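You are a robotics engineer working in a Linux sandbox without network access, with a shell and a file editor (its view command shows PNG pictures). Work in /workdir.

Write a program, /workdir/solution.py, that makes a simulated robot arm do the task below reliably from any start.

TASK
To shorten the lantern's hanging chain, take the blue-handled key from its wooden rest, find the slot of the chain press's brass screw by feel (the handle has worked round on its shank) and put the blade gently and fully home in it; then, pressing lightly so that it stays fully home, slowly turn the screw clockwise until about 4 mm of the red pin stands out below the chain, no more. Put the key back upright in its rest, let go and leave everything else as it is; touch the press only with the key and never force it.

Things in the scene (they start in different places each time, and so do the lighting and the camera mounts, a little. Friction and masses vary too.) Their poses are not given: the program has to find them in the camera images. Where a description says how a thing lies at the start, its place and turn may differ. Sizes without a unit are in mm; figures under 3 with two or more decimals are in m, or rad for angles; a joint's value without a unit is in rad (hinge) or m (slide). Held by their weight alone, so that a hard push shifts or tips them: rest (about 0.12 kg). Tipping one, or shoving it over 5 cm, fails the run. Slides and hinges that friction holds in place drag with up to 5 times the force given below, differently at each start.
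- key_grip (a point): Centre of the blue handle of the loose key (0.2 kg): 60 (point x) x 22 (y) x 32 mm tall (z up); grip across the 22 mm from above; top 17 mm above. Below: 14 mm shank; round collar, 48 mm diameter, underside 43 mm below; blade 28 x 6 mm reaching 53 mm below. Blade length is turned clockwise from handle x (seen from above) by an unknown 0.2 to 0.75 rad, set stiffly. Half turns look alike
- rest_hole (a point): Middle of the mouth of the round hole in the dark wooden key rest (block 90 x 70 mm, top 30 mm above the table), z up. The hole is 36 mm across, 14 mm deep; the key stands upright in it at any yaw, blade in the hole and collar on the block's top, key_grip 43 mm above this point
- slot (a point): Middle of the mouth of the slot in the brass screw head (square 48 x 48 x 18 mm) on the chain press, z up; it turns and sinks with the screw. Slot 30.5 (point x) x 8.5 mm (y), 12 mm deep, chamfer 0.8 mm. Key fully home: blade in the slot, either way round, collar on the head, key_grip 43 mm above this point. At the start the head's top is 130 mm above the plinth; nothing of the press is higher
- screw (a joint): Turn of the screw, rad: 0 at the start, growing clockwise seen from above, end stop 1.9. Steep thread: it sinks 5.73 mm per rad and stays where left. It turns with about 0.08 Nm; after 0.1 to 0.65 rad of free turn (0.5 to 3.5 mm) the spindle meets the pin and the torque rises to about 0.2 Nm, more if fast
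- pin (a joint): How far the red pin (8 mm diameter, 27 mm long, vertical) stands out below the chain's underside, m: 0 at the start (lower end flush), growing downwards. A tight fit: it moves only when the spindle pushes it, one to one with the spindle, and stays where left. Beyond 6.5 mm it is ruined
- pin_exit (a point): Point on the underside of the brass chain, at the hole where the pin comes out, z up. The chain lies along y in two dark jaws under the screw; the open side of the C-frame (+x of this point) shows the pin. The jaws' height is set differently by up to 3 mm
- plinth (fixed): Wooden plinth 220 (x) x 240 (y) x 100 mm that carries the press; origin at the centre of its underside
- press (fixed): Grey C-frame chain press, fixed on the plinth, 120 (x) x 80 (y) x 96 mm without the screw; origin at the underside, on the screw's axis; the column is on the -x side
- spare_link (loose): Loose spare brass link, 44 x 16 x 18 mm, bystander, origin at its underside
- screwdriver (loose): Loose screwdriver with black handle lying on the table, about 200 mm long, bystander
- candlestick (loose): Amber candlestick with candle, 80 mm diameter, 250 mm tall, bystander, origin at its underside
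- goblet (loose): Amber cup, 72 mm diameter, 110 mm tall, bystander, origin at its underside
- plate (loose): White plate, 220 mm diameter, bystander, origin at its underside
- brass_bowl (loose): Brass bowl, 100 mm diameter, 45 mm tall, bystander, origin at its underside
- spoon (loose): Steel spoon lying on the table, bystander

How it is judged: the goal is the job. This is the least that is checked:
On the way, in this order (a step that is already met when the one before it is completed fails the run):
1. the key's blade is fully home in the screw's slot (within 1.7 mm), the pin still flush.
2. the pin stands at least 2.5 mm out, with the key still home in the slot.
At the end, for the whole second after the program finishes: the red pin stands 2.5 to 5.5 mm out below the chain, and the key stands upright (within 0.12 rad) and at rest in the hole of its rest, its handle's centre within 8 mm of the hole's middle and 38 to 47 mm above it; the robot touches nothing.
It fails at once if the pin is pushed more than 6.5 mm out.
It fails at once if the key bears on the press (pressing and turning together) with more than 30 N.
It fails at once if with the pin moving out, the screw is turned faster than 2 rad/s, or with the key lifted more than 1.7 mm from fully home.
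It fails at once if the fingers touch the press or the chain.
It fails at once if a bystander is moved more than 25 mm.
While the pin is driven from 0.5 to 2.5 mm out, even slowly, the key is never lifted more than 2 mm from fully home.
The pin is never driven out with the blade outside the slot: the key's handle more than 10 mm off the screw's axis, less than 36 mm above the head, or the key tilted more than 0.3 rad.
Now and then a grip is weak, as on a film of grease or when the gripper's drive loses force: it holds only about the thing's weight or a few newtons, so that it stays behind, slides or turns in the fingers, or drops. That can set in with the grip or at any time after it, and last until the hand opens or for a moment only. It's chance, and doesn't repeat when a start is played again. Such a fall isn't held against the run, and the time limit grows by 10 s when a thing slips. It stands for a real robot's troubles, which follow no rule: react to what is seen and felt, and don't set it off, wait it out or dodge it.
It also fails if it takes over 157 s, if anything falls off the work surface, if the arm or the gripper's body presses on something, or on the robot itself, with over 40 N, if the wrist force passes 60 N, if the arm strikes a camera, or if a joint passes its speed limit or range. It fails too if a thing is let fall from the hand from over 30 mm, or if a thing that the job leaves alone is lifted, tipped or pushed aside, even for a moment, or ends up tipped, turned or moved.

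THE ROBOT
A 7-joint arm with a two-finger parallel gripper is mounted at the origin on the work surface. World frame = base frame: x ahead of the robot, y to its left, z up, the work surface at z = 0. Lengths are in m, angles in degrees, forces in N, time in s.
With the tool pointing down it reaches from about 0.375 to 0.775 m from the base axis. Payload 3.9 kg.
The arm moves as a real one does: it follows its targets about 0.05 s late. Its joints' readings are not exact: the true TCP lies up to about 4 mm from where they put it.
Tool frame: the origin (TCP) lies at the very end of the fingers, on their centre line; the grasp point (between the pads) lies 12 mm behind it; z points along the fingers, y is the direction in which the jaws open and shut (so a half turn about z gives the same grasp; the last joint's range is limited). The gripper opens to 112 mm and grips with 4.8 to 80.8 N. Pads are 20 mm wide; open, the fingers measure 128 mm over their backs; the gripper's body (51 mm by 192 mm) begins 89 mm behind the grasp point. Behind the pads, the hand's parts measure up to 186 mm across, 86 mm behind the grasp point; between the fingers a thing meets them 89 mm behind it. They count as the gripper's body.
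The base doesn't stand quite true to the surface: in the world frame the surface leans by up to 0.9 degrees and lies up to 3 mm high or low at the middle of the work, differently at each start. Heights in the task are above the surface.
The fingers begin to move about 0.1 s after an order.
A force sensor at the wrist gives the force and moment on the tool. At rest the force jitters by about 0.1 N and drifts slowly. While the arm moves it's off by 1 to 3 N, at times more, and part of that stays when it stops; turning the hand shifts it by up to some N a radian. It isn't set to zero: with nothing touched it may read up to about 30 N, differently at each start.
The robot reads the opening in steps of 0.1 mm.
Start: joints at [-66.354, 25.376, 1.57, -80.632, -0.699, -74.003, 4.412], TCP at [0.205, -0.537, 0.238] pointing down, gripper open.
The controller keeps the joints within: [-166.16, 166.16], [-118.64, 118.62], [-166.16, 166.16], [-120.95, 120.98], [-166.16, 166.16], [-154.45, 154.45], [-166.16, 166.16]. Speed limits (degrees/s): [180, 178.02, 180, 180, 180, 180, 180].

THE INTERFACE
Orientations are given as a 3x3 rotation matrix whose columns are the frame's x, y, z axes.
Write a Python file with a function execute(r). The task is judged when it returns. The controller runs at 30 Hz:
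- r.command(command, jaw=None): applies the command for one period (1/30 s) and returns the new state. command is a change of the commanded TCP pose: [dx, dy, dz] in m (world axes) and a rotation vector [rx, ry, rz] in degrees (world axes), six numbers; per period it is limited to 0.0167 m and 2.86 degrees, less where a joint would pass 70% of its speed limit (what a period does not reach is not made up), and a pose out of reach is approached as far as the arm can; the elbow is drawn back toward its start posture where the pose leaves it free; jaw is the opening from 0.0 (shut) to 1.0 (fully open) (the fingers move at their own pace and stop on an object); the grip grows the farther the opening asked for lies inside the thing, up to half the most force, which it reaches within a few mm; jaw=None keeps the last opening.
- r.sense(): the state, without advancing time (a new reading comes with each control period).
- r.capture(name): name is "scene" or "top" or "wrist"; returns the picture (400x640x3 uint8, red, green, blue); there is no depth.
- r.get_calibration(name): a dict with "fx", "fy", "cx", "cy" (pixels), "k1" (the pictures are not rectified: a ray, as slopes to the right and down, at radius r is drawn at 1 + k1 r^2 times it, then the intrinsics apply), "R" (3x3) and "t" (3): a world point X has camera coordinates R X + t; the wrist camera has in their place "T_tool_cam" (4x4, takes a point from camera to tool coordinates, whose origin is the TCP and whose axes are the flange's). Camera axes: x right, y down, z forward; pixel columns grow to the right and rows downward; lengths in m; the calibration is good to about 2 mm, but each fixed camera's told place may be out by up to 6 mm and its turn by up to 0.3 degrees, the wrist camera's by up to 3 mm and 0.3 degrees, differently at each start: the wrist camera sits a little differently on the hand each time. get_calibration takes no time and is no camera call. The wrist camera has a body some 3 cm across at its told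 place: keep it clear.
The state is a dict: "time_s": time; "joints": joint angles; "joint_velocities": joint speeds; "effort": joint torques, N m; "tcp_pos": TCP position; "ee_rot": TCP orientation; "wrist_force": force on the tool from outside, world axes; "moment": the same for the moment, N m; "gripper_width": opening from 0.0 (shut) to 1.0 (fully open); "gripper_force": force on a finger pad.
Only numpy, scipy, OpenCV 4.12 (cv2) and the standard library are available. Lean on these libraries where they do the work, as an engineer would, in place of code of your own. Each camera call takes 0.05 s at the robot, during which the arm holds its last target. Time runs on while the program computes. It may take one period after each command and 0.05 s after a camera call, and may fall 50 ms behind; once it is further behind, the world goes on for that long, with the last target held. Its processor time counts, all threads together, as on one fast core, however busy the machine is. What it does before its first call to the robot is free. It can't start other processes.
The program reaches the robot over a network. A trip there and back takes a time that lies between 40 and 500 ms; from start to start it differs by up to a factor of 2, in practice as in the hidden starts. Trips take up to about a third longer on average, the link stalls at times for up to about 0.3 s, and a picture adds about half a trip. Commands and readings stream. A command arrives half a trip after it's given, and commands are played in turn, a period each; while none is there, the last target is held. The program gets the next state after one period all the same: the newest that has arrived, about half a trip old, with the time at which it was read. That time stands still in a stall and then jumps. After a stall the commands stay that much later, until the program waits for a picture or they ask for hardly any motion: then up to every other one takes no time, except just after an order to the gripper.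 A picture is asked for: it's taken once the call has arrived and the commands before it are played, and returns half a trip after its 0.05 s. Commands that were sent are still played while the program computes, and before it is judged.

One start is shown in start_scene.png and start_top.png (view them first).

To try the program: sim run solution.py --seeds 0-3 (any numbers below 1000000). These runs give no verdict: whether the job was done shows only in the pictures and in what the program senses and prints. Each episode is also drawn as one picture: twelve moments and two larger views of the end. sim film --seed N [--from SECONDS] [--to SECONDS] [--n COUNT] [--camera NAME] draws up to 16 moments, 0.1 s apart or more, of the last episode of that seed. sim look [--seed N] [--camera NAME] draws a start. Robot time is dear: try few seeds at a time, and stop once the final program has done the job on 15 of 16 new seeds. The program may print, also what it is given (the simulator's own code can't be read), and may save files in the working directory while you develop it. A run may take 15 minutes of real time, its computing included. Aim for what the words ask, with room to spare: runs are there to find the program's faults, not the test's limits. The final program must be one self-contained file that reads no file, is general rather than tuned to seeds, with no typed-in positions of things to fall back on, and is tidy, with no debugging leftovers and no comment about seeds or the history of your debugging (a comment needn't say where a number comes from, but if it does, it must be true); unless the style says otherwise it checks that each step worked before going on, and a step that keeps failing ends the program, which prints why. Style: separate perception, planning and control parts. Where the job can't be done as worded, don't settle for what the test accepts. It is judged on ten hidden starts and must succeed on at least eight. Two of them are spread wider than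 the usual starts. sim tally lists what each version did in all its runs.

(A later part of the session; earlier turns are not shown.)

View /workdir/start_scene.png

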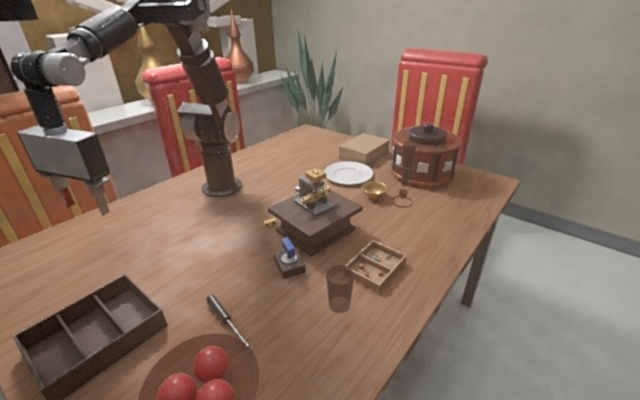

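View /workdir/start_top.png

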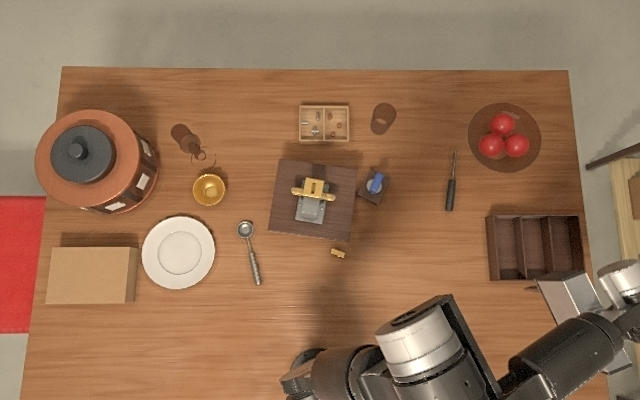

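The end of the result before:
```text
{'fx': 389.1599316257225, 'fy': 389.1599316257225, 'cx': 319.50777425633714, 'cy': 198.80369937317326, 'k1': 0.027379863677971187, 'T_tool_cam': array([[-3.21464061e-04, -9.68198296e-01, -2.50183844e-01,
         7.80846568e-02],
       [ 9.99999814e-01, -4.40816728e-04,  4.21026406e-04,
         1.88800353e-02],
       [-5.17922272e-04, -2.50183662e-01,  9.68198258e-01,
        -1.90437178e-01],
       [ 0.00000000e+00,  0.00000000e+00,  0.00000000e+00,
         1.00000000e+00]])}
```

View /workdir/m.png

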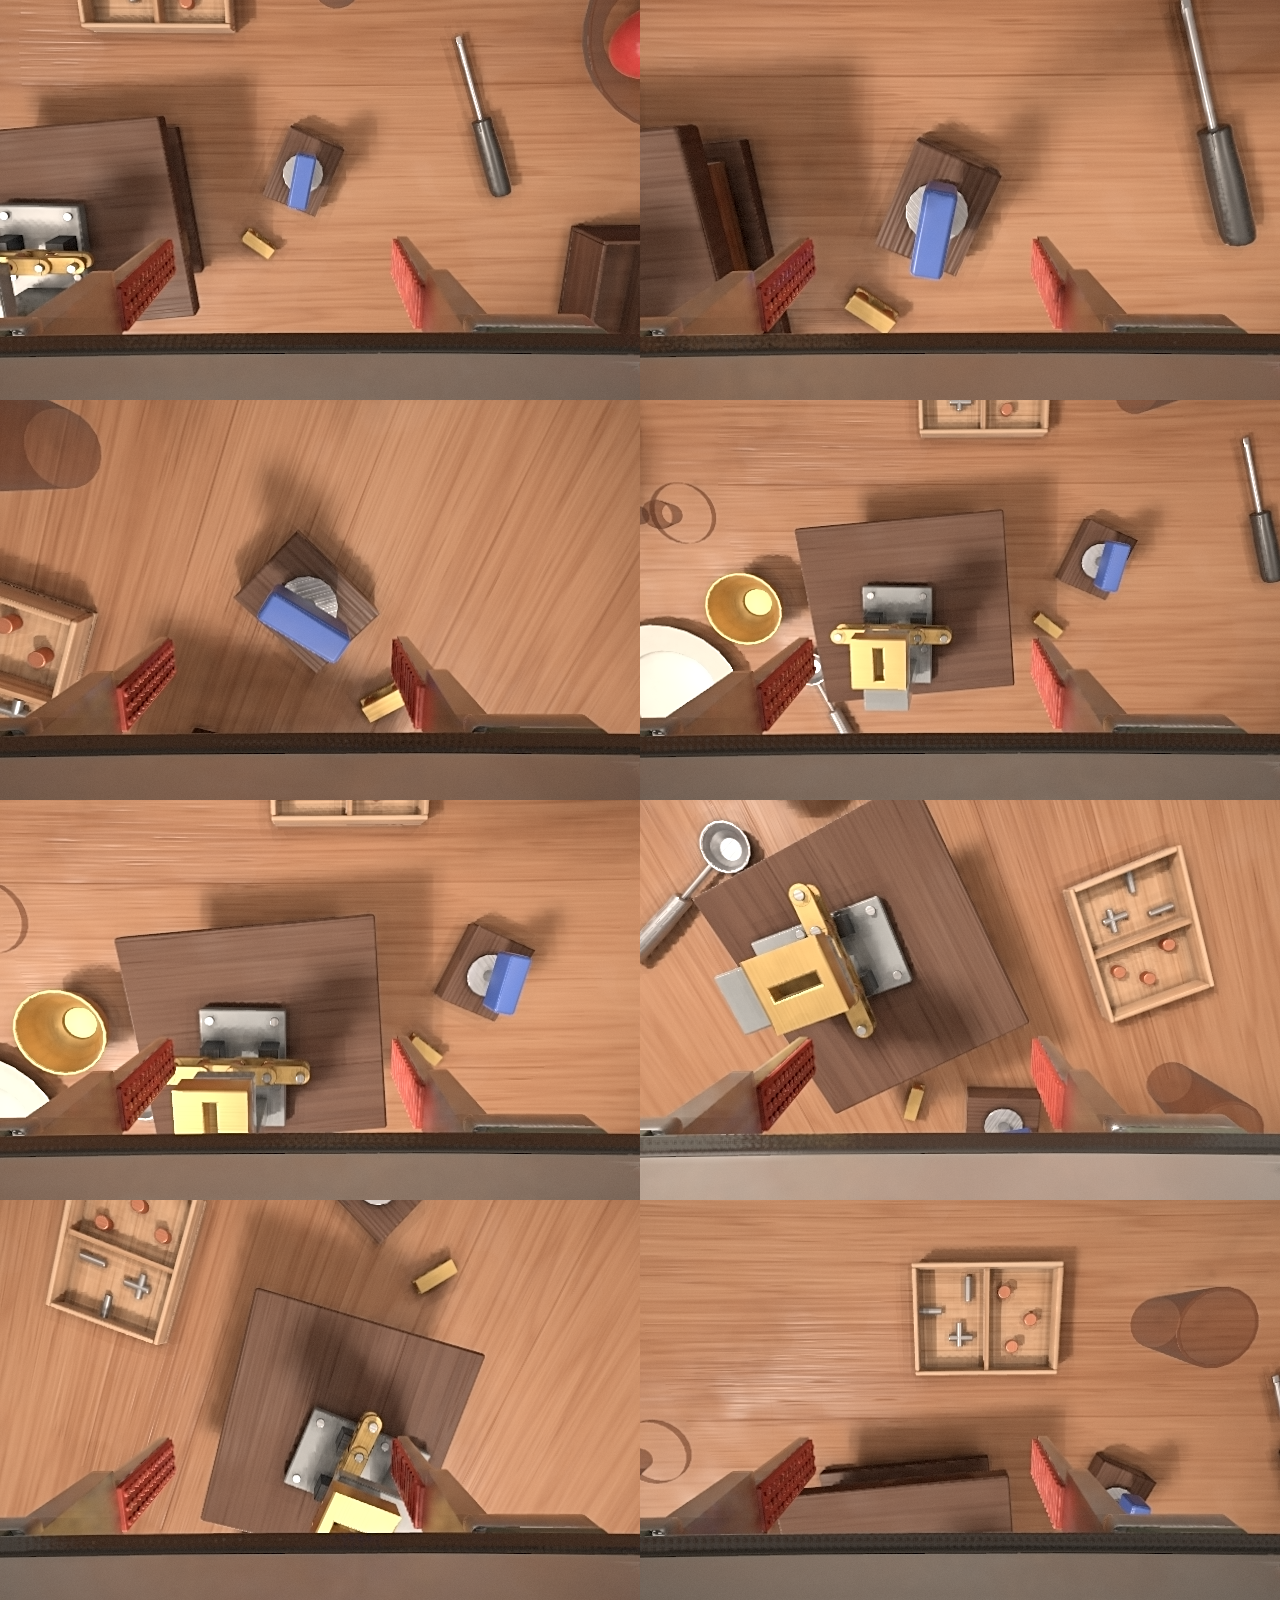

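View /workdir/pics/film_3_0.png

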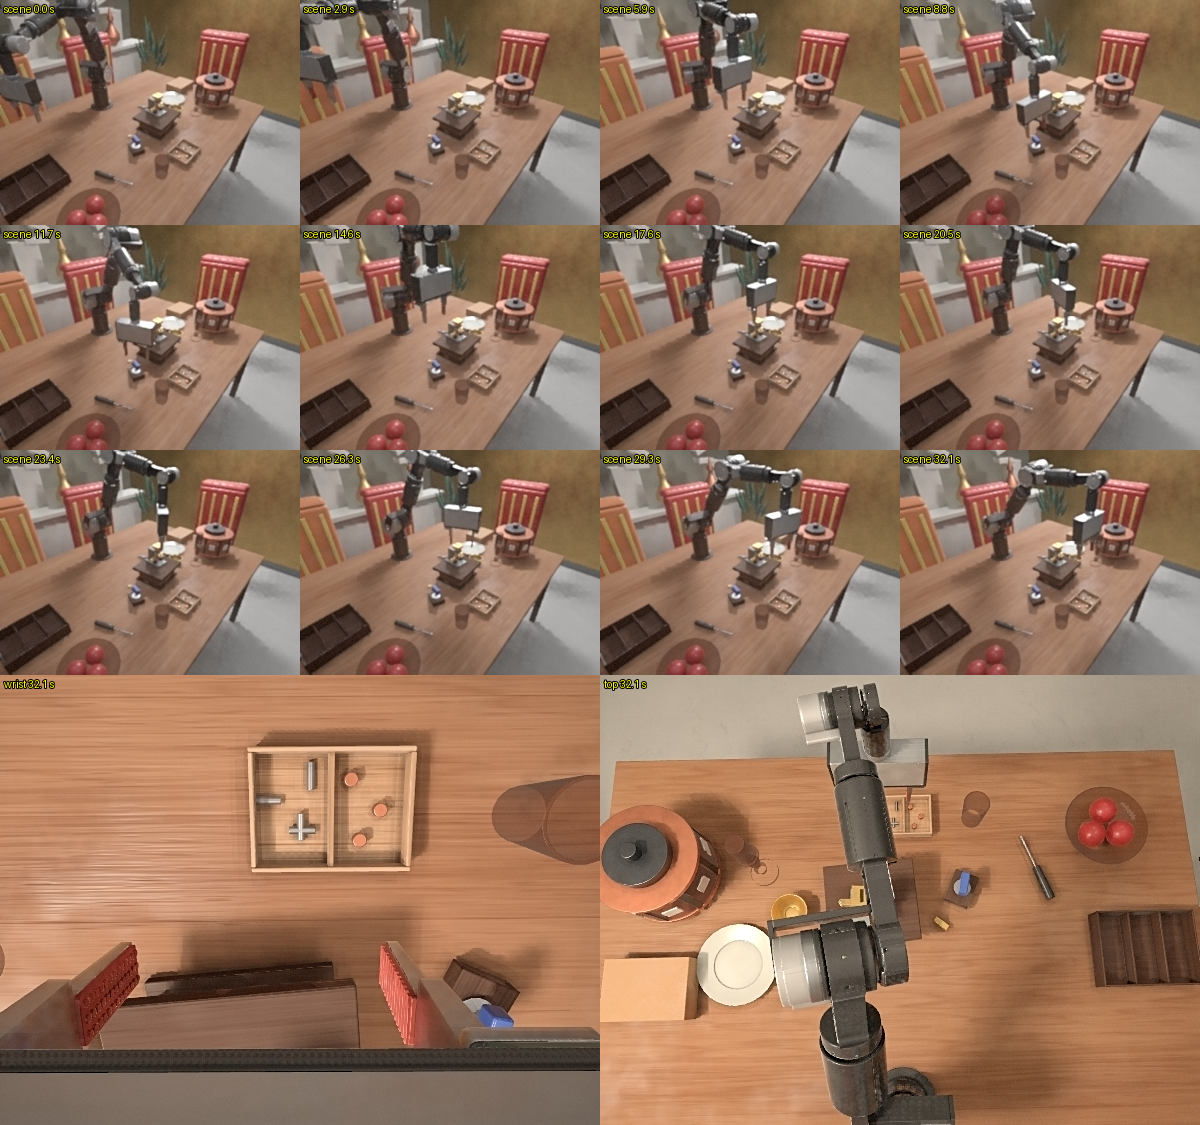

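```bash
cd /workdir; python3 -c "
import cv2,numpy as np,pickle
cal,shots,log=pickle.load(open('d/p1_41052.pkl','rb'))
def z(i,x,y,s=64): return cv2.resize(shots[i][1][y-s:y+s,x-s:x+s,::-1],(512,512),interpolation=cv2.INTER_CUBIC)
cv2.imwrite('m.png',np.vstack([np.hstack([z(3,295,220),z(4,305,215),z(5,240,255)]),np.hstack([z(7,160,185),z(0,285,202,32),z(1,315,200,32)])]))
for l in log[::12]: print(round(l['time_s'],2),l['wrist_force'].round(2),l['moment'].round(3),((l['tcp_pos']-l['cp'])*1e3).round(1))
"
```

View /workdir/m.png

```text
1.43 [  7.29  14.34 -23.77] [ 0.47  -0.024  0.135] [-0.  -0.  -0.8]
1.86 [  7.13  13.91 -23.78] [ 0.46  -0.028  0.14 ] [ -0.   -0.  -76.4]
2.22 [  5.95  13.29 -24.18] [ 0.437 -0.004  0.129] [ -4.5  -3.2 -77.1]
2.67 [  6.93  14.75 -24.34] [0.511 0.031 0.136] [-34.3 -36.    4.3]
3.05 [  6.8   13.07 -22.84] [0.433 0.004 0.122] [-74.5 -73.8   8.5]
3.42 [  5.47  13.74 -22.99] [ 0.436 -0.018  0.107] [-107.6 -108.7   11.8]
3.87 [  7.54  14.47 -24.3 ] [ 0.383 -0.008  0.1  ] [-110.4 -111.6   12.5]
4.22 [  6.82  12.86 -22.68] [ 0.358 -0.045  0.079] [-114.1 -115.    13.1]
4.65 [  6.94  13.96 -24.36] [ 0.31  -0.051  0.034] [-91.1 -86.9  12.8]
5.01 [  7.52  12.93 -23.59] [ 0.297 -0.126  0.024] [-56.8 -56.1   9.3]
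6.42 [  5.84  13.77 -24.02] [ 0.269 -0.122 -0.025] [-0.  -0.6  1.2]
6.78 [  5.75  13.84 -23.75] [ 0.261 -0.126 -0.012] [-0.  -0.4 65.3]
7.22 [  5.27  14.59 -26.36] [ 0.277 -0.089 -0.017] [  0.7  -0.7 129.1]
7.62 [  5.58  13.54 -24.58] [ 0.249 -0.127 -0.002] [ 0.7 -0.6 57.3]
8.93 [  5.58  13.51 -23.37] [ 0.247 -0.113 -0.012] [-0.2 -0.4  0.7]
9.3 [  5.71  13.38 -23.86] [ 0.24  -0.117 -0.007] [0.3 0.1 0.4]
9.68 [  6.32  13.4  -23.46] [ 0.239 -0.082  0.011] [ 0.3 -0.4  0.5]
10.05 [  5.97  14.91 -24.08] [ 0.304 -0.041  0.048] [ 0.8 -0.4  0.6]
10.52 [  6.66  13.88 -23.64] [0.385 0.003 0.096] [ 2.1 -0.8  0.5]
10.92 [  7.67  13.88 -23.96] [ 0.446 -0.005  0.114] [ 2.3 -0.9  0.5]
12.17 [  7.34  14.23 -23.95] [0.464 0.001 0.125] [  0.2  -0.2 -15.5]
12.59 [  7.09  14.86 -24.14] [ 0.465 -0.046  0.128] [ -1.1   0.1 -62.7]
12.97 [  7.29  13.86 -20.72] [0.397 0.009 0.122] [ -2.3   0.3 -94.7]
13.39 [  7.42  13.98 -24.07] [ 0.353 -0.037  0.094] [ -2.1   0.2 -97.7]
13.78 [  5.83  13.39 -22.32] [ 0.316 -0.058  0.047] [ -1.9   0.1 -69.8]
14.18 [  5.42  14.27 -23.15] [ 0.248 -0.117  0.009] [ -1.4 -23.5 -20.9]
14.52 [  5.71  13.92 -23.12] [ 0.22  -0.103  0.002] [   0.6 -111.2    0. ]
14.97 [  5.04  13.97 -23.85] [ 0.225 -0.128 -0.025] [   1.3 -141.9    1.5]
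15.4 [  5.96  13.39 -22.72] [ 0.276 -0.104 -0.015] [ -0.3 -58.    2.1]
16.73 [  5.8   14.   -23.88] [ 0.255 -0.128  0.   ] [ 0.  -0.3 49.6]
17.12 [  5.91  14.16 -20.58] [ 0.243 -0.126  0.001] [ 2.  -0.1 90. ]
18.42 [  5.81  13.7  -23.81] [ 0.242 -0.106 -0.012] [ 0.5 -0.4  1. ]
18.8 [  5.75  13.88 -23.86] [ 0.235 -0.114 -0.01 ] [ 0.2 -0.4  0.7]
19.2 [  5.06  13.11 -22.94] [ 0.226 -0.136 -0.006] [-0.5  0.9 -0. ]
19.62 [  5.56  13.72 -23.72] [ 0.208 -0.218 -0.055] [-0.8  2.9 -3.1]
20.02 [  5.44  12.74 -24.43] [ 0.216 -0.305 -0.099] [-0.8  2.9 -4.8]
20.39 [  5.86  12.43 -23.29] [ 0.243 -0.357 -0.123] [-0.7  2.9 -4.7]
21.74 [  5.79  12.03 -23.84] [ 0.27  -0.364 -0.125] [ 0.4 -0.7  0.4]
22.09 [  5.92  12.01 -23.5 ] [ 0.279 -0.368 -0.121] [0.1 0.  1.1]
22.52 [  5.66  12.84 -23.43] [ 0.273 -0.356 -0.138] [ 0.2 -0.3  3.8]
22.95 [  5.06  12.69 -23.7 ] [ 0.23  -0.331 -0.12 ] [ 0.1 -0.3  1.4]
23.36 [  5.75  12.94 -23.67] [ 0.23  -0.284 -0.103] [-0.  -0.2  1.4]
23.71 [  4.63  12.67 -23.2 ] [ 0.213 -0.213 -0.082] [-0.  -0.2  1.4]
24.06 [  5.21  13.73 -24.55] [ 0.215 -0.159 -0.065] [-0.  -0.2  1.4]
24.5 [  5.67  13.05 -23.83] [ 0.263 -0.073  0.005] [-0.  -0.2  1.4]
24.95 [  6.41  14.26 -24.  ] [ 0.321 -0.042  0.04 ] [-0.  -0.2  1.3]
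25.36 [  6.14  14.17 -23.39] [ 0.387 -0.021  0.1  ] [-0.  -0.2  1.3]
25.75 [  6.51  14.46 -22.73] [0.416 0.009 0.112] [-0.  -0.1  1.3]
27.23 [  7.1   14.35 -23.79] [ 0.461 -0.024  0.131] [-6.1 -0.3  0.6]
27.59 [  7.13  14.6  -23.45] [ 0.441 -0.004  0.148] [-35.8  -0.6   0.7]
28.02 [  7.54  14.73 -23.16] [0.441 0.029 0.15 ] [-64.2  -0.4   4.2]
28.42 [  4.86  13.92 -22.52] [0.382 0.027 0.11 ] [-71.7  -0.5   4.3]
28.81 [  7.84  13.1  -22.42] [ 0.287 -0.158  0.121] [-59.9  -0.4   4.6]
29.19 [  6.02  12.82 -23.33] [ 0.294 -0.056  0.041] [-41.5  -0.5   3.7]
```

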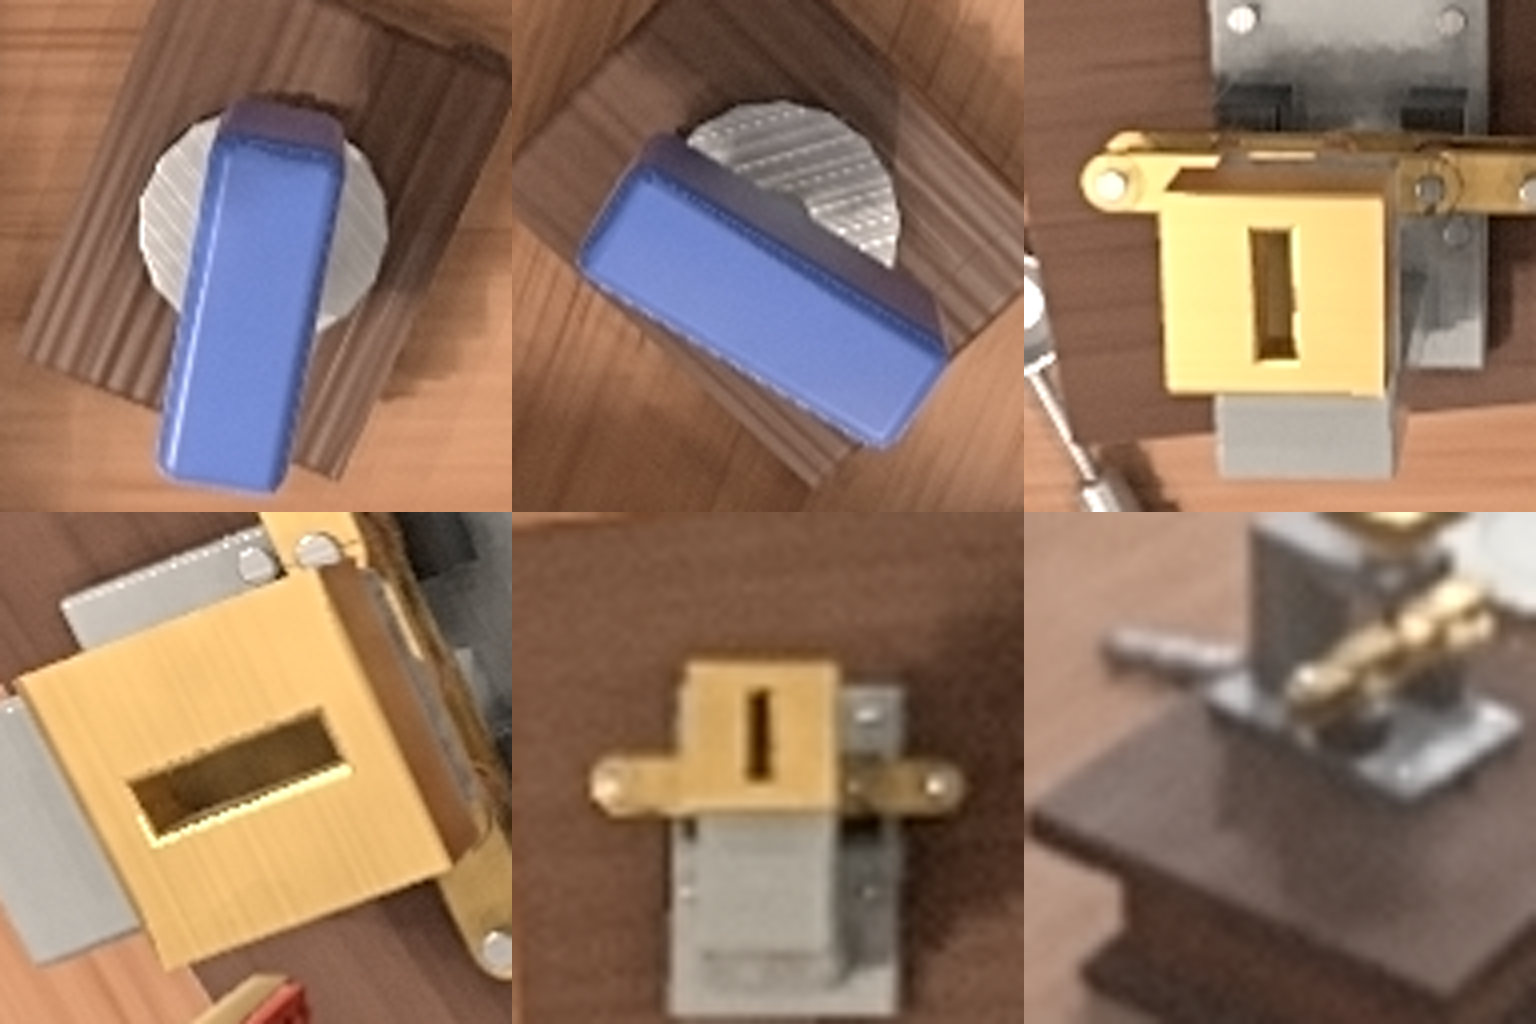

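```bash
cd /workdir; cat > a_head.py <<'E'
"""Drive the chain press's pin 4 mm out with the blue-handled key, then put the key back.

The file has three parts: perception (pictures to poses), planning (poses to hand
targets) and control (motion, touch and the sequence of the job).
Units are m, rad, N and s unless a name says otherwise.
"""
from collections import deque
from dataclasses import dataclass

import cv2
import numpy as np
from scipy.ndimage import gaussian_filter1d, map_coordinates
from scipy.optimize import least_squares
from scipy.spatial.transform import Rotation

cv2.setNumThreads(1)

MM = 1e-3
DT = 1 / 30
UP = np.array([0.0, 0.0, 1.0])

# The key, measured from the centre of its handle.
HANDLE_SIZE = (60 * MM, 22 * MM)
HANDLE_TOP, HANDLE_BOTTOM = 17 * MM, -15 * MM
COLLAR_RADIUS, COLLAR_TOP, COLLAR_BOTTOM = 24 * MM, -39 * MM, -43 * MM
BLADE_TIP = -53 * MM
BLADE_DEPTH = COLLAR_BOTTOM - BLADE_TIP
BLADE_TWIST = (0.2, 0.75)

# The rest and the press.
REST_TOP = 30 * MM
HEAD_TOP, HEAD_SIZE = 230 * MM, 48 * MM
SLOT_SIZE = (31.3 * MM, 9.3 * MM)  # half way up the chamfer
THREAD = 5.73 * MM  # per rad
FREE_TURN = (0.1, 0.65)
PIN_GOAL = 4 * MM

# The hand.
JAW_SPAN = 112 * MM
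PAD_DEPTH = 12 * MM
HAND_ROW = 328  # the hand's body fills the wrist picture below this row


class Failure(Exception):
    """A step of the job could not be done."""


def yaw_matrix(yaw):
    return Rotation.from_rotvec([0, 0, yaw]).as_matrix()


def half_turn_near(yaw, reference):
    """The angle that equals `yaw` up to half turns and lies nearest to `reference`."""
    return reference + (yaw - reference + np.pi / 2) % np.pi - np.pi / 2


E
cat > b_perc.py <<'E'
# --------------------------------------------------------------------------------------
# Perception
# --------------------------------------------------------------------------------------

@dataclass
class Camera:
    """A lens at a pose; `rot` and `pos` take camera coordinates to the world."""
    lens: dict
    rot: np.ndarray
    pos: np.ndarray

    @classmethod
    def fixed(cls, cal):
        rot = np.asarray(cal["R"]).T
        return cls(cal, rot, -rot @ np.asarray(cal["t"]))

    def project(self, points):
        local = (points - self.pos) @ self.rot
        slope = local[..., :2] / local[..., 2:]
        slope = slope * (1 + self.lens["k1"] * np.sum(slope ** 2, axis=-1, keepdims=True))
        return slope * [self.lens["fx"], self.lens["fy"]] + [self.lens["cx"], self.lens["cy"]]

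    def on_level(self, pixels, z):
        """The points at height `z` that are seen at `pixels`."""
        c = self.lens
        matrix = np.array([[c["fx"], 0, c["cx"]], [0, c["fy"], c["cy"]], [0, 0, 1]])
        slope = cv2.undistortPoints(np.asarray(pixels, float).reshape(-1, 1, 2), matrix,
                                    np.array([c["k1"], 0, 0, 0]))[:, 0]
        rays = np.c_[slope, np.ones(len(slope))] @ self.rot.T
        return self.pos + rays * (z - self.pos[2]) / rays[:, 2:]


@dataclass
class WristView:
    """A wrist picture with the hand pose it was taken from."""
    image: np.ndarray
    cal: dict
    tcp: np.ndarray
    hand_rot: np.ndarray

    def camera(self, mount):
        """`mount` corrects the told camera pose: a shift and a turn, in tool axes."""
        told = np.asarray(self.cal["T_tool_cam"])
        rot = cv2.Rodrigues(mount[3:])[0] @ told[:3, :3]
        return Camera(self.cal, self.hand_rot @ rot,
                      self.tcp + self.hand_rot @ (told[:3, 3] + mount[:3]))


@dataclass
class Pose:
    """Place and turn of an upright thing."""
    pos: np.ndarray
    yaw: float

    def to_world(self, points):
        c, s = np.cos(self.yaw), np.sin(self.yaw)
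        return self.pos + points @ np.array([[c, s, 0], [-s, c, 0], [0, 0, 1]])


def blueness(image):
    rgb = image.astype(np.float32)
    return rgb[..., 2] - (rgb[..., 0] + rgb[..., 1]) / 2


def blue_blob(image):
    """Mask of the largest patch with the handle's colour, or None."""
    hsv = cv2.cvtColor(image, cv2.COLOR_RGB2HSV)
    mask = cv2.inRange(hsv, (103, 70, 50), (128, 255, 255))
    count, labels, stats, _ = cv2.connectedComponentsWithStats(mask)
    if count < 2 or stats[1:, cv2.CC_STAT_AREA].max() < 25:
        return None
    return labels == 1 + stats[1:, cv2.CC_STAT_AREA].argmax()


def spot_key(image, camera, height):
    """Rough pose of the key, given the height of its handle's centre; None if unseen."""
    blob = blue_blob(image)
    if blob is None:
        return None
    blue = blueness(image)
    rows, cols = np.nonzero(blob & (blue > 0.6 * np.percentile(blue[blob], 80)))
    top = camera.on_level(np.c_[cols, rows], height + HANDLE_TOP)[:, :2]
    long_axis = np.linalg.eigh(np.cov(top.T))[1][:, 1]
    return Pose(np.r_[top.mean(axis=0), height], np.arctan2(long_axis[1], long_axis[0]))


def spot_head(image, camera, centre, reach, step):
    """Rough pose of the slot: the best match of a slotted brass square; None if unseen.

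    The picture is redrawn as a map of the level of the head's top, with `step` per pixel,
    that extends `reach` (x, y) each way from `centre`.
    """
    xs, ys = (np.arange(c - d, c + d, step) for c, d in zip(centre[:2], reach))
    grid = np.stack(np.broadcast_arrays(xs[None], ys[:, None], HEAD_TOP), axis=-1)
    plan = cv2.remap(image, camera.project(grid).astype(np.float32), None,
                     cv2.INTER_LINEAR).astype(np.float32)
    brass = np.clip(plan[..., 1] - 0.25 * plan[..., 0] - 0.6 * plan[..., 2], 0, None)
    half = round(0.6 * HEAD_SIZE / step)
    u, v = np.meshgrid(*[np.arange(-half, half + 1) * step] * 2)
    best_score, best = 0.0, None
    for yaw in np.arange(-np.pi / 2, np.pi / 2, np.pi / 24):
        along = np.abs(u * np.cos(yaw) + v * np.sin(yaw))
        across = np.abs(v * np.cos(yaw) - u * np.sin(yaw))
        face = np.maximum(along, across) < HEAD_SIZE / 2
        slot = (along < SLOT_SIZE[0] / 2) & (across < SLOT_SIZE[1] / 2)
        pattern = cv2.GaussianBlur((face - 1.5 * slot).astype(np.float32), (0, 0), 0.7)
        _, score, _, (col, row) = cv2.minMaxLoc(
            cv2.matchTemplate(brass, pattern, cv2.TM_CCOEFF_NORMED))
        if score > best_score:
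            best_score = score
            best = Pose(np.array([xs[col + half], ys[row + half], HEAD_TOP]), yaw)
    spot_head.score = best_score
    return best if best_score > 0.45 else None


def rectangle_edges(size, z, count, used=0.8):
    """Points on a rectangle's sides, away from its corners, and their outward normals."""
    points, normals = [], []
    for axis in (0, 1):
        n = max(3, round(count * size[1 - axis] / (2 * sum(size))))
        for sign in (-1, 1):
            side = np.zeros((n, 3))
            side[:, axis] = sign * size[axis] / 2
            side[:, 1 - axis] = np.linspace(-used, used, n) * size[1 - axis] / 2
            side[:, 2] = z
            points.append(side)
            normals.append(np.tile(sign * np.eye(3)[axis], (n, 1)))
    return np.vstack(points), np.vstack(normals)


def circle_edges(radius, z, count):
    angles = np.linspace(0, 2 * np.pi, count, endpoint=False)
    normals = np.c_[np.cos(angles), np.sin(angles), np.zeros(count)]
    return radius * normals + z * UP, normals


def trace_edges(channel, camera, pose, edges, window):
    """Find, near each projected model point, where `channel` falls most steeply outwards.

    Returns the model points that have such an edge, the edge pixels and their normals.
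    """
    points, normals = edges
    pixels = camera.project(pose.to_world(points))
    tangent = camera.project(pose.to_world(points + MM * np.cross(UP, normals))) - pixels
    outward = camera.project(pose.to_world(points + MM * normals)) - pixels
    normal = tangent[:, ::-1] * [1, -1] / np.linalg.norm(tangent, axis=1, keepdims=True)
    normal *= np.sign(np.sum(normal * outward, axis=1, keepdims=True))
    offsets = np.arange(-window - 2, window + 2.01, 0.125)
    probes = pixels[:, None] + offsets[:, None] * normal[:, None]
    profile = map_coordinates(channel, [probes[..., 1], probes[..., 0]], order=1, mode="nearest")
    fall = -8 * gaussian_filter1d(profile, 5, axis=1, order=1)
    peak = np.argmax(fall * (np.abs(offsets) <= window), axis=1)
    index = np.arange(len(points))
    found = probes[index, peak]
    good = ((fall[index, peak] > 6) & (np.abs(offsets[peak]) < window)
            & np.all((found > 2) & (found < [channel.shape[1] - 3, HAND_ROW]), axis=1))
    return points[good], found[good], normal[good]


def head_edges(image, camera, pose, window):
    """Edges of the head's top face: its outline and the mouth of the slot."""
    rgb = image.astype(np.float32)
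    inside = camera.project(pose.to_world(rectangle_edges((40 * MM, 30 * MM), 0, 24)[0]))
    cols, rows = np.clip(inside.round().astype(int), 0, [rgb.shape[1] - 1, HAND_ROW]).T
    likeness = -np.linalg.norm(rgb - np.median(rgb[rows, cols], axis=0), axis=-1)
    slot_points, slot_normals = rectangle_edges(SLOT_SIZE, 0, 24)
    return [trace_edges(likeness, camera, pose, rectangle_edges((HEAD_SIZE,) * 2, 0, 72), window),
            trace_edges(rgb[..., 1], camera, pose, (slot_points, -slot_normals), window)]


def key_edges(image, camera, pose, window):
    """Edges of the handle's top face and of the collar where the handle doesn't hide it."""
    corners = np.array([[x * HANDLE_SIZE[0] / 2, y * HANDLE_SIZE[1] / 2, z]
                        for x in (-1, 1) for y in (-1, 1) for z in (HANDLE_BOTTOM, HANDLE_TOP)])
    outline = cv2.convexHull(camera.project(pose.to_world(corners)).astype(np.float32))
    points, normals = circle_edges(COLLAR_RADIUS, COLLAR_TOP, 64)
    clear = np.array([cv2.pointPolygonTest(outline, tuple(p), True) < -3
                      for p in camera.project(pose.to_world(points))])
    rounded_top = rectangle_edges(np.subtract(HANDLE_SIZE, MM), HANDLE_TOP - 1.5 * MM, 56, 0.7)
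    return [trace_edges(blueness(image), camera, pose, rounded_top, window),
            trace_edges(image[..., 2].astype(np.float32), camera, pose,
                        (points[clear], normals[clear]), window)]


MOUNT_SPREAD = np.array([2 * MM] * 3 + [np.radians(0.2)] * 3)


def fit_pose(find_edges, views, guesses, mount, refine_mount=False):
    """Fit a thing's pose to its edges in wrist views, starting from a guess for each view.

    Views from different turns of the hand also show how the camera sits on it, so with
    `refine_mount` the mount is fitted too. Returns the pose, the mount and the number
    of edge points per view that the fit explains.
    """
    def unpack(x):
        return Pose(x[:3] * MM, x[3] / 50), (x[4:] * MOUNT_SPREAD if refine_mount else mount)

    def misfit(x, traces):
        pose, trial_mount = unpack(x)
        errors = [np.sum((view.camera(trial_mount).project(pose.to_world(points)) - pixels)
                         * normals, axis=1)
                  for view, (points, pixels, normals) in zip(views, traces)]
        return np.concatenate(errors + [np.repeat(x[4:] / 4, 16)])

    x = np.r_[guesses[0].pos / MM, guesses[0].yaw * 50]
    if refine_mount:
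        x = np.r_[x, mount / MOUNT_SPREAD]
    for window in (5, 3, 2):
        traces = [[np.concatenate(part) for part in
                   zip(*find_edges(view.image, view.camera(unpack(x)[1]), guess, window))]
                  for view, guess in zip(views, guesses)]
        if min(len(trace[0]) for trace in traces) < 15:
            return *unpack(x), 0
        x = least_squares(misfit, x, args=(traces,), loss="soft_l1", f_scale=0.4,
                          xtol=1e-5, max_nfev=15).x
        guesses = [unpack(x)[0]] * len(views)
    errors = misfit(x, traces)[:sum(len(trace[0]) for trace in traces)]
    fit_pose.dbg = (traces, errors)
    return *unpack(x), np.sum(np.abs(errors) < 0.8) / len(views)


E
for s in $(seq 6 39); do sim look --seed $s --camera top >/dev/null; done; ls pics | wc -l
cat a_head.py b_perc.py > perc.py
cat > t1.py <<'E'
from perc import *
import pickle,glob,time
cal,shots,log=pickle.load(open('d/p1_41052.pkl','rb'))
cam=Camera.fixed(cal['top']); tiles=[]
for f in sorted(glob.glob('pics/look_*.png'))+['start_top.png']:
    im=cv2.imread(f)[...,::-1].copy(); t=time.process_time()
    h=spot_head(im,cam,(.575,0),(.25,.45),2.5*MM); t=time.process_time()-t
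    k=spot_key(im,cam,.073)
    print(f,round(spot_head.score,2),h and (h.pos.round(3),round(h.yaw,2)),k.pos.round(3),round(half_turn_near(k.yaw,0),2),round(t,2))
    if h:
        u,v=cam.project(h.pos).astype(int); tiles.append(cv2.resize(im[v-35:v+35,u-35:u+35,::-1],(140,140)))
tiles+= [tiles[0]*0]*(50-len(tiles))
cv2.imwrite('m.png',np.vstack([np.hstack(tiles[i:i+10]) for i in range(0,50,10)]))
E
python3 t1.py
```

View /workdir/m.png

```text
42
pics/look_1.png 0.88 (array([0.503, 0.085, 0.23 ]), np.float64(0.0)) [ 0.562 -0.175  0.073] -0.21 0.07
pics/look_10.png 0.81 (array([0.528, 0.083, 0.23 ]), np.float64(0.39)) [ 0.523 -0.174  0.073] 0.97 0.07
pics/look_11.png 0.85 (array([0.605, 0.035, 0.23 ]), np.float64(0.0)) [ 0.645 -0.149  0.073] 0.93 0.06
pics/look_12.png 0.81 (array([ 0.49 , -0.135,  0.23 ]), np.float64(0.26)) [ 0.473 -0.381  0.073] -0.11 0.07
pics/look_13.png 0.81 (array([0.53 , 0.148, 0.23 ]), np.float64(-0.26)) [ 0.514 -0.325  0.073] 0.12 0.06
pics/look_14.png 0.85 (array([ 0.568, -0.03 ,  0.23 ]), np.float64(-0.39)) [ 0.445 -0.308  0.073] -0.1 0.07
pics/look_15.png 0.81 (array([ 0.513, -0.015,  0.23 ]), np.float64(-0.26)) [ 0.391 -0.299  0.073] 0.35 0.07
pics/look_16.png 0.82 (array([0.543, 0.058, 0.23 ]), np.float64(-0.26)) [ 0.544 -0.124  0.073] 0.98 0.07
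pics/look_17.png 0.84 (array([ 0.525, -0.065,  0.23 ]), np.float64(0.0)) [ 0.486 -0.332  0.073] -0.26 0.07
pics/look_18.png 0.88 (array([0.478, 0.068, 0.23 ]), np.float64(0.0)) [ 0.467 -0.139  0.073] -0.84 0.05
pics/look_19.png 0.75 (array([0.578, 0.09 , 0.23 ]), np.float64(0.0)) [ 0.524 -0.265  0.073] -0.09 0.06
pics/look_2.png 0.84 (array([0.558, 0.018, 0.23 ]), np.float64(0.0)) [ 0.586 -0.168  0.073] 0.16 0.05
pics/look_20.png 0.85 (array([ 0.585, -0.11 ,  0.23 ]), np.float64(0.0)) [ 0.534 -0.32   0.073] 0.43 0.05
pics/look_21.png 0.82 (array([0.515, 0.04 , 0.23 ]), np.float64(0.39)) [ 0.448 -0.375  0.073] 0.13 0.05
pics/look_22.png 0.82 (array([ 0.473, -0.04 ,  0.23 ]), np.float64(-0.26)) [ 0.69  -0.188  0.073] 0.48 0.07
pics/look_23.png 0.78 (array([0.543, 0.03 , 0.23 ]), np.float64(0.26)) [ 0.492 -0.197  0.073] 0.92 0.06
pics/look_24.png 0.79 (array([0.523, 0.11 , 0.23 ]), np.float64(-0.39)) [ 0.457 -0.134  0.073] 0.45 0.06
pics/look_25.png 0.83 (array([ 0.493, -0.05 ,  0.23 ]), np.float64(-0.26)) [ 0.449 -0.255  0.073] 0.02 0.05
Traceback (most recent call last):
  File "/workdir/t1.py", line 9, in <module>
    print(f,round(spot_head.score,2),h and (h.pos.round(3),round(h.yaw,2)),k.pos.round(3),round(half_turn_near(k.yaw,0),2),round(t,2))
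                                                                           ^^^^^
AttributeError: 'NoneType' object has no attribute 'pos'
```

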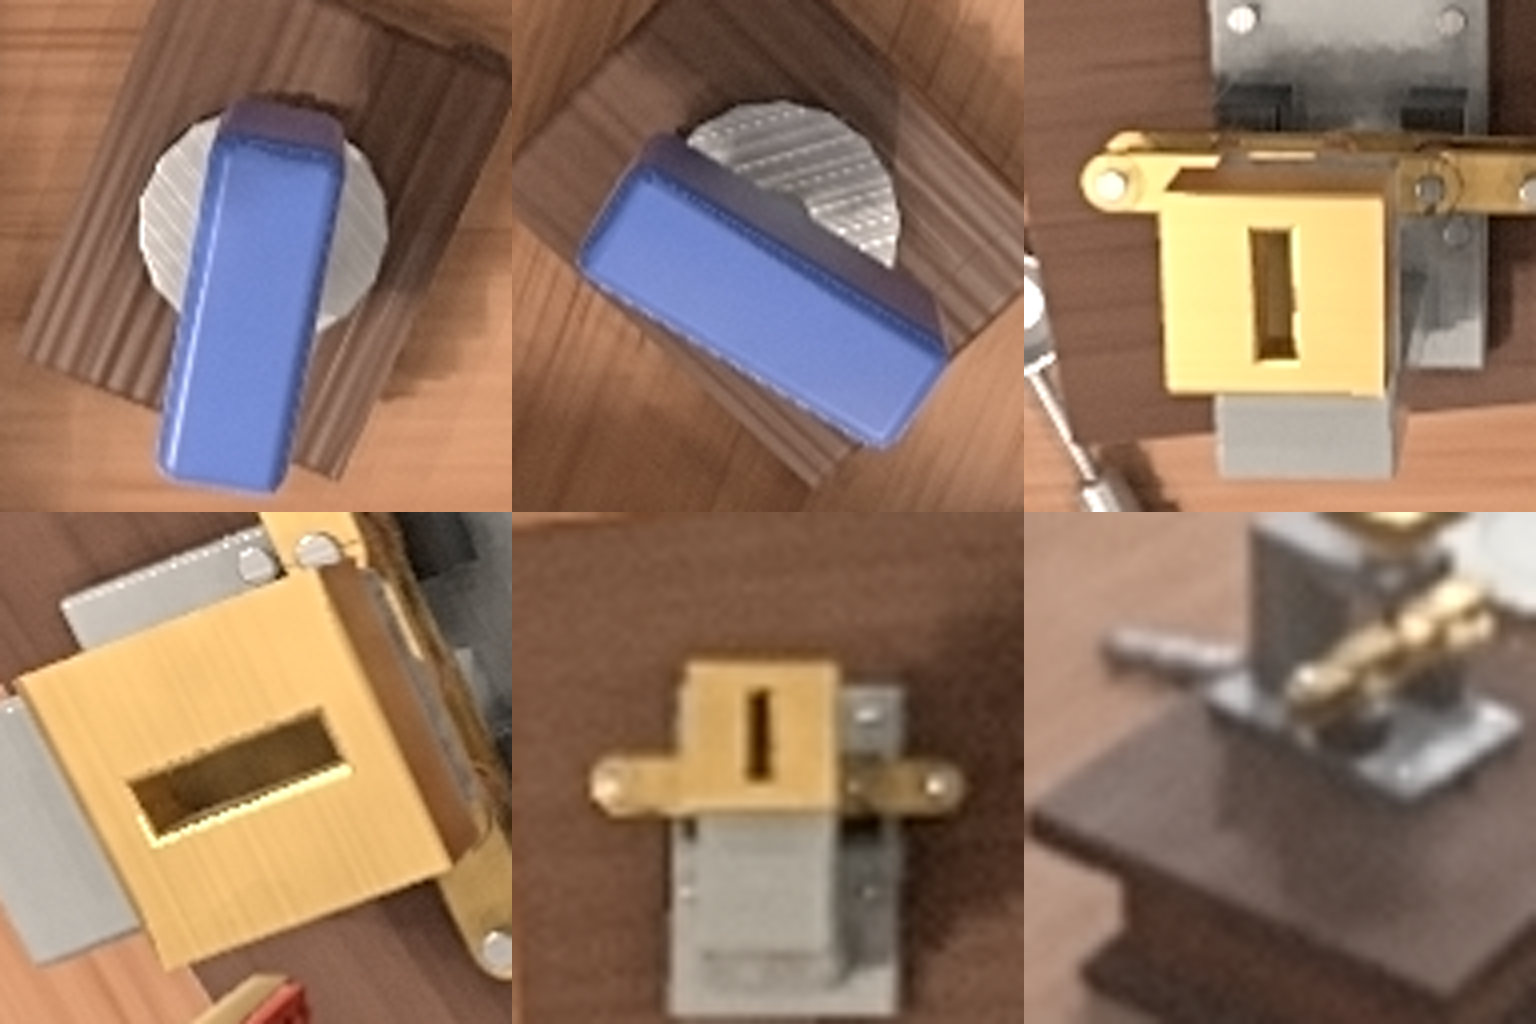

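```bash
cd /workdir; sed -i 's/k.pos.round(3),round(half_turn_near(k.yaw,0),2)/k and (k.pos.round(3),round(half_turn_near(k.yaw,0),2))/' t1.py; python3 t1.py | tail -23 | sed 's/np.float64//g;s/array//g'
```

View /workdir/pics/look_26.png

View /workdir/m.png

```text
pics/look_26.png 0.79 (([0.503, 0.065, 0.23 ]), (0.0)) None 0.05
pics/look_27.png 0.77 (([0.57 , 0.083, 0.23 ]), (-0.26)) (([ 0.571, -0.155,  0.073]), (0.2)) 0.06
pics/look_28.png 0.84 (([0.635, 0.12 , 0.23 ]), (-0.26)) (([ 0.653, -0.165,  0.073]), (-0.15)) 0.06
pics/look_29.png 0.84 (([0.57 , 0.018, 0.23 ]), (0.39)) (([ 0.475, -0.224,  0.073]), (0.14)) 0.05
pics/look_3.png 0.87 (([0.488, 0.108, 0.23 ]), (0.0)) (([ 0.492, -0.316,  0.073]), (0.02)) 0.07
pics/look_30.png 0.87 (([0.475, 0.008, 0.23 ]), (-0.26)) (([ 0.649, -0.252,  0.073]), (0.51)) 0.07
pics/look_31.png 0.84 (([ 0.575, -0.052,  0.23 ]), (0.26)) (([ 0.506, -0.214,  0.073]), (0.26)) 0.07
pics/look_32.png 0.8 (([0.578, 0.018, 0.23 ]), (-0.26)) (([ 0.432, -0.282,  0.073]), (0.46)) 0.08
pics/look_33.png 0.87 (([0.57 , 0.038, 0.23 ]), (0.0)) (([ 0.659, -0.214,  0.073]), (0.26)) 0.07
pics/look_34.png 0.83 (([0.535, 0.05 , 0.23 ]), (-0.39)) (([ 0.448, -0.14 ,  0.073]), (0.38)) 0.07
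pics/look_35.png 0.81 (([0.54 , 0.013, 0.23 ]), (0.39)) (([ 0.502, -0.241,  0.073]), (1.03)) 0.07
pics/look_36.png 0.75 (([0.498, 0.103, 0.23 ]), (0.39)) (([ 0.467, -0.315,  0.073]), (-0.58)) 0.06
pics/look_37.png 0.84 (([0.56 , 0.028, 0.23 ]), (0.26)) (([ 0.542, -0.286,  0.073]), (0.48)) 0.06
pics/look_38.png 0.87 (([ 0.535, -0.037,  0.23 ]), (-0.26)) (([ 0.389, -0.252,  0.073]), (-0.5)) 0.05
pics/look_39.png 0.89 (([ 0.625, -0.085,  0.23 ]), (0.0)) (([ 0.466, -0.315,  0.073]), (0.32)) 0.05
pics/look_4.png 0.86 (([0.515, 0.01 , 0.23 ]), (-0.26)) (([ 0.43 , -0.212,  0.073]), (0.41)) 0.05
pics/look_40.png 0.78 (([0.533, 0.093, 0.23 ]), (-0.26)) (([ 0.424, -0.203,  0.073]), (0.05)) 0.05
pics/look_5.png 0.81 (([ 0.54 , -0.015,  0.23 ]), (-0.52)) (([ 0.566, -0.231,  0.073]), (0.02)) 0.07
pics/look_6.png 0.9 (([0.538, 0.175, 0.23 ]), (-0.26)) (([ 0.609, -0.225,  0.073]), (0.41)) 0.07
pics/look_7.png 0.78 (([0.49 , 0.088, 0.23 ]), (0.0)) (([ 0.523, -0.263,  0.073]), (-0.45)) 0.05
pics/look_8.png 0.81 (([ 0.56 , -0.002,  0.23 ]), (-0.26)) (([ 0.412, -0.137,  0.073]), (0.39)) 0.06
pics/look_9.png 0.82 (([ 0.475, -0.072,  0.23 ]), (-0.26)) (([ 0.539, -0.266,  0.073]), (0.07)) 0.06
start_top.png 0.77 (([0.528, 0.008, 0.23 ]), (-0.26)) (([ 0.574, -0.177,  0.073]), (-0.47)) 0.06
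```

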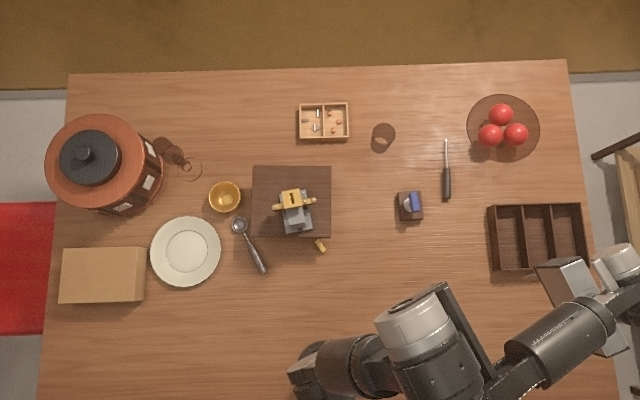

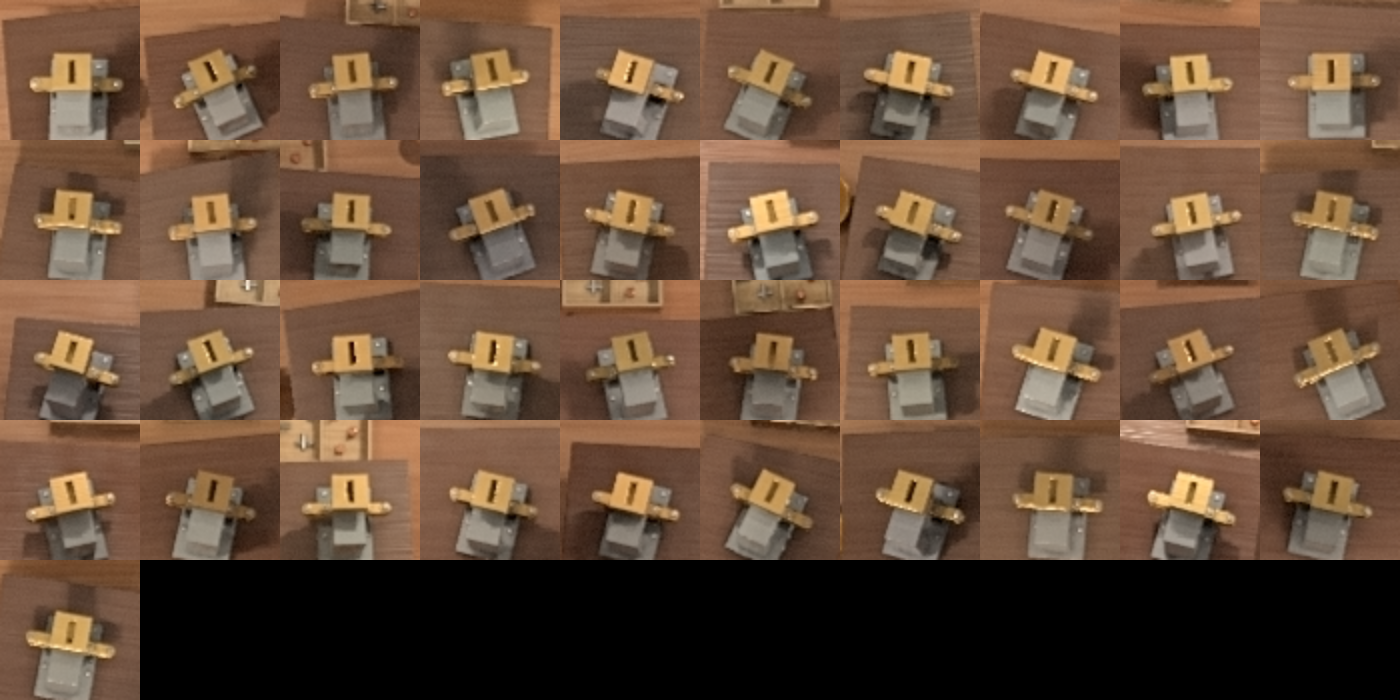

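```bash
cd /workdir; python3 - <<'E'
s=open('b_perc.py').read()
a=s.index('def blue_blob'); b=s.index('def spot_key')
s=s[:a]+'''def blue_blob(image):
    """Mask of the bluest patch in the picture, or None if nothing is blue."""
    blue = blueness(image)
    count, labels = cv2.connectedComponents((blue > 18).astype(np.uint8))
    strength = np.bincount(labels.ravel(), np.clip(blue - 18, 0, None).ravel() ** 2, count)
    return labels == strength.argmax() if strength.max() > 5000 else None


'''+s[b:]
open('b_perc.py','w').write(s)
E
cat a_head.py b_perc.py > perc.py; python3 t1.py | grep -E "None|look_26"
cat perc.py lib0.py > p2.py; cat >> p2.py <<'E'
def execute(r):
    a=Arm(r); cal={n:r.get_calibration(n) for n in("scene","top","wrist")}
    D=dict(cal=cal,views=[],log=a.log)
    try: run(r,a,cal,D)
    finally: pickle.dump(D,open('d/p2_%d.pkl'%(abs(cal['top']['t'][0])*1e5),'wb')); print(int(abs(cal['top']['t'][0])*1e5))
def run(r,a,cal,D):
    def shot():
        a.wait(.3); im=r.capture('wrist'); s=r.sense(); D['views'].append((im,s['tcp_pos'],s['ee_rot'])); return WristView(im,cal['wrist'],s['tcp_pos'],s['ee_rot'])
    top=r.capture('top'); cam=Camera.fixed(cal['top'])
    h=spot_head(top,cam,(.575,0),(.25,.45),2.5*MM); k=spot_key(top,cam,.073); k.yaw=half_turn_near(k.yaw,0)
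    a.move(a.p+[0,0,.08],v=.3); m=np.zeros(6); V=[];G=[]
    for y in (-1.2,0,1.2):
        a.move([*h.pos[:2],.28 if V else .31],down(h.yaw+y),v=.35,w=75); V.append(shot()); G.append(spot_head(V[-1].image,V[-1].camera(m),h.pos,(.06,.06),MM))
    for g in G: g.yaw=half_turn_near(g.yaw,h.yaw); print(g)
    t=time.process_time();h,m,n=fit_pose(head_edges,V,G,m,True); print(h,m,n,time.process_time()-t)
    a.move([*k.pos[:2],.28],down(k.yaw),v=.35,w=75); V=[];G=[]
    for y in (.9,0):
        a.move([*k.pos[:2],.135],down(k.yaw+y),v=.35,w=75); V.append(shot()); G.append(spot_key(V[-1].image,V[-1].camera(m),.073+h.pos[2]-.23))
    for g in G: g.yaw=half_turn_near(g.yaw,k.yaw); print(g)
    k,_,n=fit_pose(key_edges,V,G,m); print(k,n)
    a.step(jaw=.42); a.move(k.pos+[0,0,.04],down(k.yaw)); a.move(k.pos-[0,0,.012],v=.08); shot()
    a.tag='grip'; a.wait(1.5,jaw=0); shot(); a.tag='lift'
    a.move(a.p+[0,0,.03],v=.05); shot(); a.move([*a.p[:2],.31]); 
    a.move([*h.pos[:2],.31],down(h.yaw+.1)); z0=h.pos[2]+.053-.012
    a.move([*h.pos[:2],z0+.006]); shot()
    a.tag='tare';a.wait(.5); f0=np.mean([l['wrist_force'] for l in a.log[-10:]],0)
    a.tag='touch'
    while a.s['wrist_force'][2]-f0[2]<3 and a.p[2]>z0-.013: a.step(a.p-[0,0,.0015/30])
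    print('touch',a.p[2]-z0,a.s['tcp_pos'][2]-z0)
    a.tag='hold'; a.wait(1.5); a.tag='sweep'; y=h.yaw+.1
    while y<h.yaw+.85 and a.s['wrist_force'][2]-f0[2]>1.:
        y+=.08/30; a.step(R=down(y))
    print('sweep end',y-h.yaw)
    a.tag='hold2'; a.wait(1.5)
    a.tag='ins'
    while a.s['wrist_force'][2]-f0[2]<4 and a.p[2]>z0-.016: a.step(a.p-[0,0,.002/30])
    print('ins',a.p[2]-z0,a.s['tcp_pos'][2]-z0)
    a.tag='hold3'; a.wait(1.5); shot()
    if a.s['tcp_pos'][2]-z0<-.007:
        a.tag='turn'
        for i in range(int(1.2/.12*30)):
            y-=.12/30; f=a.s['wrist_force'][2]-f0[2]
            a.step(a.p+[0,0,-.12/30*THREAD*(i>30)+(f-5)*.00006/30],down(y))
            if f>18: break
        a.tag='hold4';a.wait(1); shot()
    D.update(h=(h.pos,h.yaw),k=(k.pos,k.yaw),m=m,z0=z0)
E
sim run p2.py --seeds 0-1
```

```text
pics/look_26.png 0.79 (array([0.503, 0.065, 0.23 ]), np.float64(0.0)) (array([ 0.512, -0.286,  0.073]), np.float64(0.11)) 0.07
seed 0: ran (51.45 s, 0.09 s of it while the program computed)
  peaks (forces smoothed over 0.04 s; joint_speed as a share of its limit): {'wrist_N': 21.28, 'joint_speed': 0.4}
  printed:
    Pose(pos=array([0.4955, 0.086 , 0.23  ]), yaw=np.float64(8.881784197001252e-16))
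    Pose(pos=array([0.4945, 0.084 , 0.23  ]), yaw=np.float64(8.881784197001252e-16))
    Pose(pos=array([0.4955, 0.082 , 0.23  ]), yaw=np.float64(8.881784197001252e-16))
    Pose(pos=array([0.4963, 0.0839, 0.2289]), yaw=np.float64(-0.017958666659411638)) [ 0.0022 -0.0001 -0.      0.0013  0.0003  0.0002] 53.333333333333336 0.36380100599999987
    Pose(pos=array([ 0.5581, -0.1762,  0.0719]), yaw=np.float64(-0.1933254048208628))
    Pose(pos=array([ 0.5596, -0.1789,  0.0719]), yaw=np.float64(-0.1818300752421571))
    Pose(pos=array([ 0.556 , -0.1778,  0.0694]), yaw=np.float64(-0.18564175823019893)) 60.5
    touch -0.002049999999999108 0.00019073166842092926
    sweep end 0.8520000000000039
    ins -0.002049999999999108 -0.0006663060739395821
    1142
seed 1: ran (65.53 s, 0.13 s of it while the program computed)
  peaks (forces smoothed over 0.04 s; joint_speed as a share of its limit): {'wrist_N': 26.49, 'joint_speed': 0.39}
  printed:
    Pose(pos=array([0.5615, 0.0255, 0.23  ]), yaw=np.float64(8.881784197001252e-16))
    Pose(pos=array([0.5605, 0.0275, 0.23  ]), yaw=np.float64(0.13089969389957568))
    Pose(pos=array([0.5585, 0.0255, 0.23  ]), yaw=np.float64(0.13089969389957568))
    Pose(pos=array([0.5604, 0.0248, 0.2252]), yaw=np.float64(0.08035205961596384)) [ 0.0015  0.0027  0.      0.0022 -0.0005 -0.0003] 67.33333333333333 0.42183770900000006
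    Pose(pos=array([ 0.5882, -0.1643,  0.0682]), yaw=np.float64(0.17779137976543913))
    Pose(pos=array([ 0.5902, -0.1682,  0.0682]), yaw=np.float64(0.1559862178855269))
    Pose(pos=array([ 0.5842, -0.1688,  0.0597]), yaw=np.float64(0.16910835770987515)) 54.5
    touch -0.010599999999998166 -0.009040121097804499
    sweep end 0.8520000000000052
    ins -0.010599999999998166 -0.011159622499206878
    3478
seed 0 drawn, picture: /workdir/pics/film_5_0.png
seed 1 drawn, picture: /workdir/pics/film_5_1.png
2 run
```

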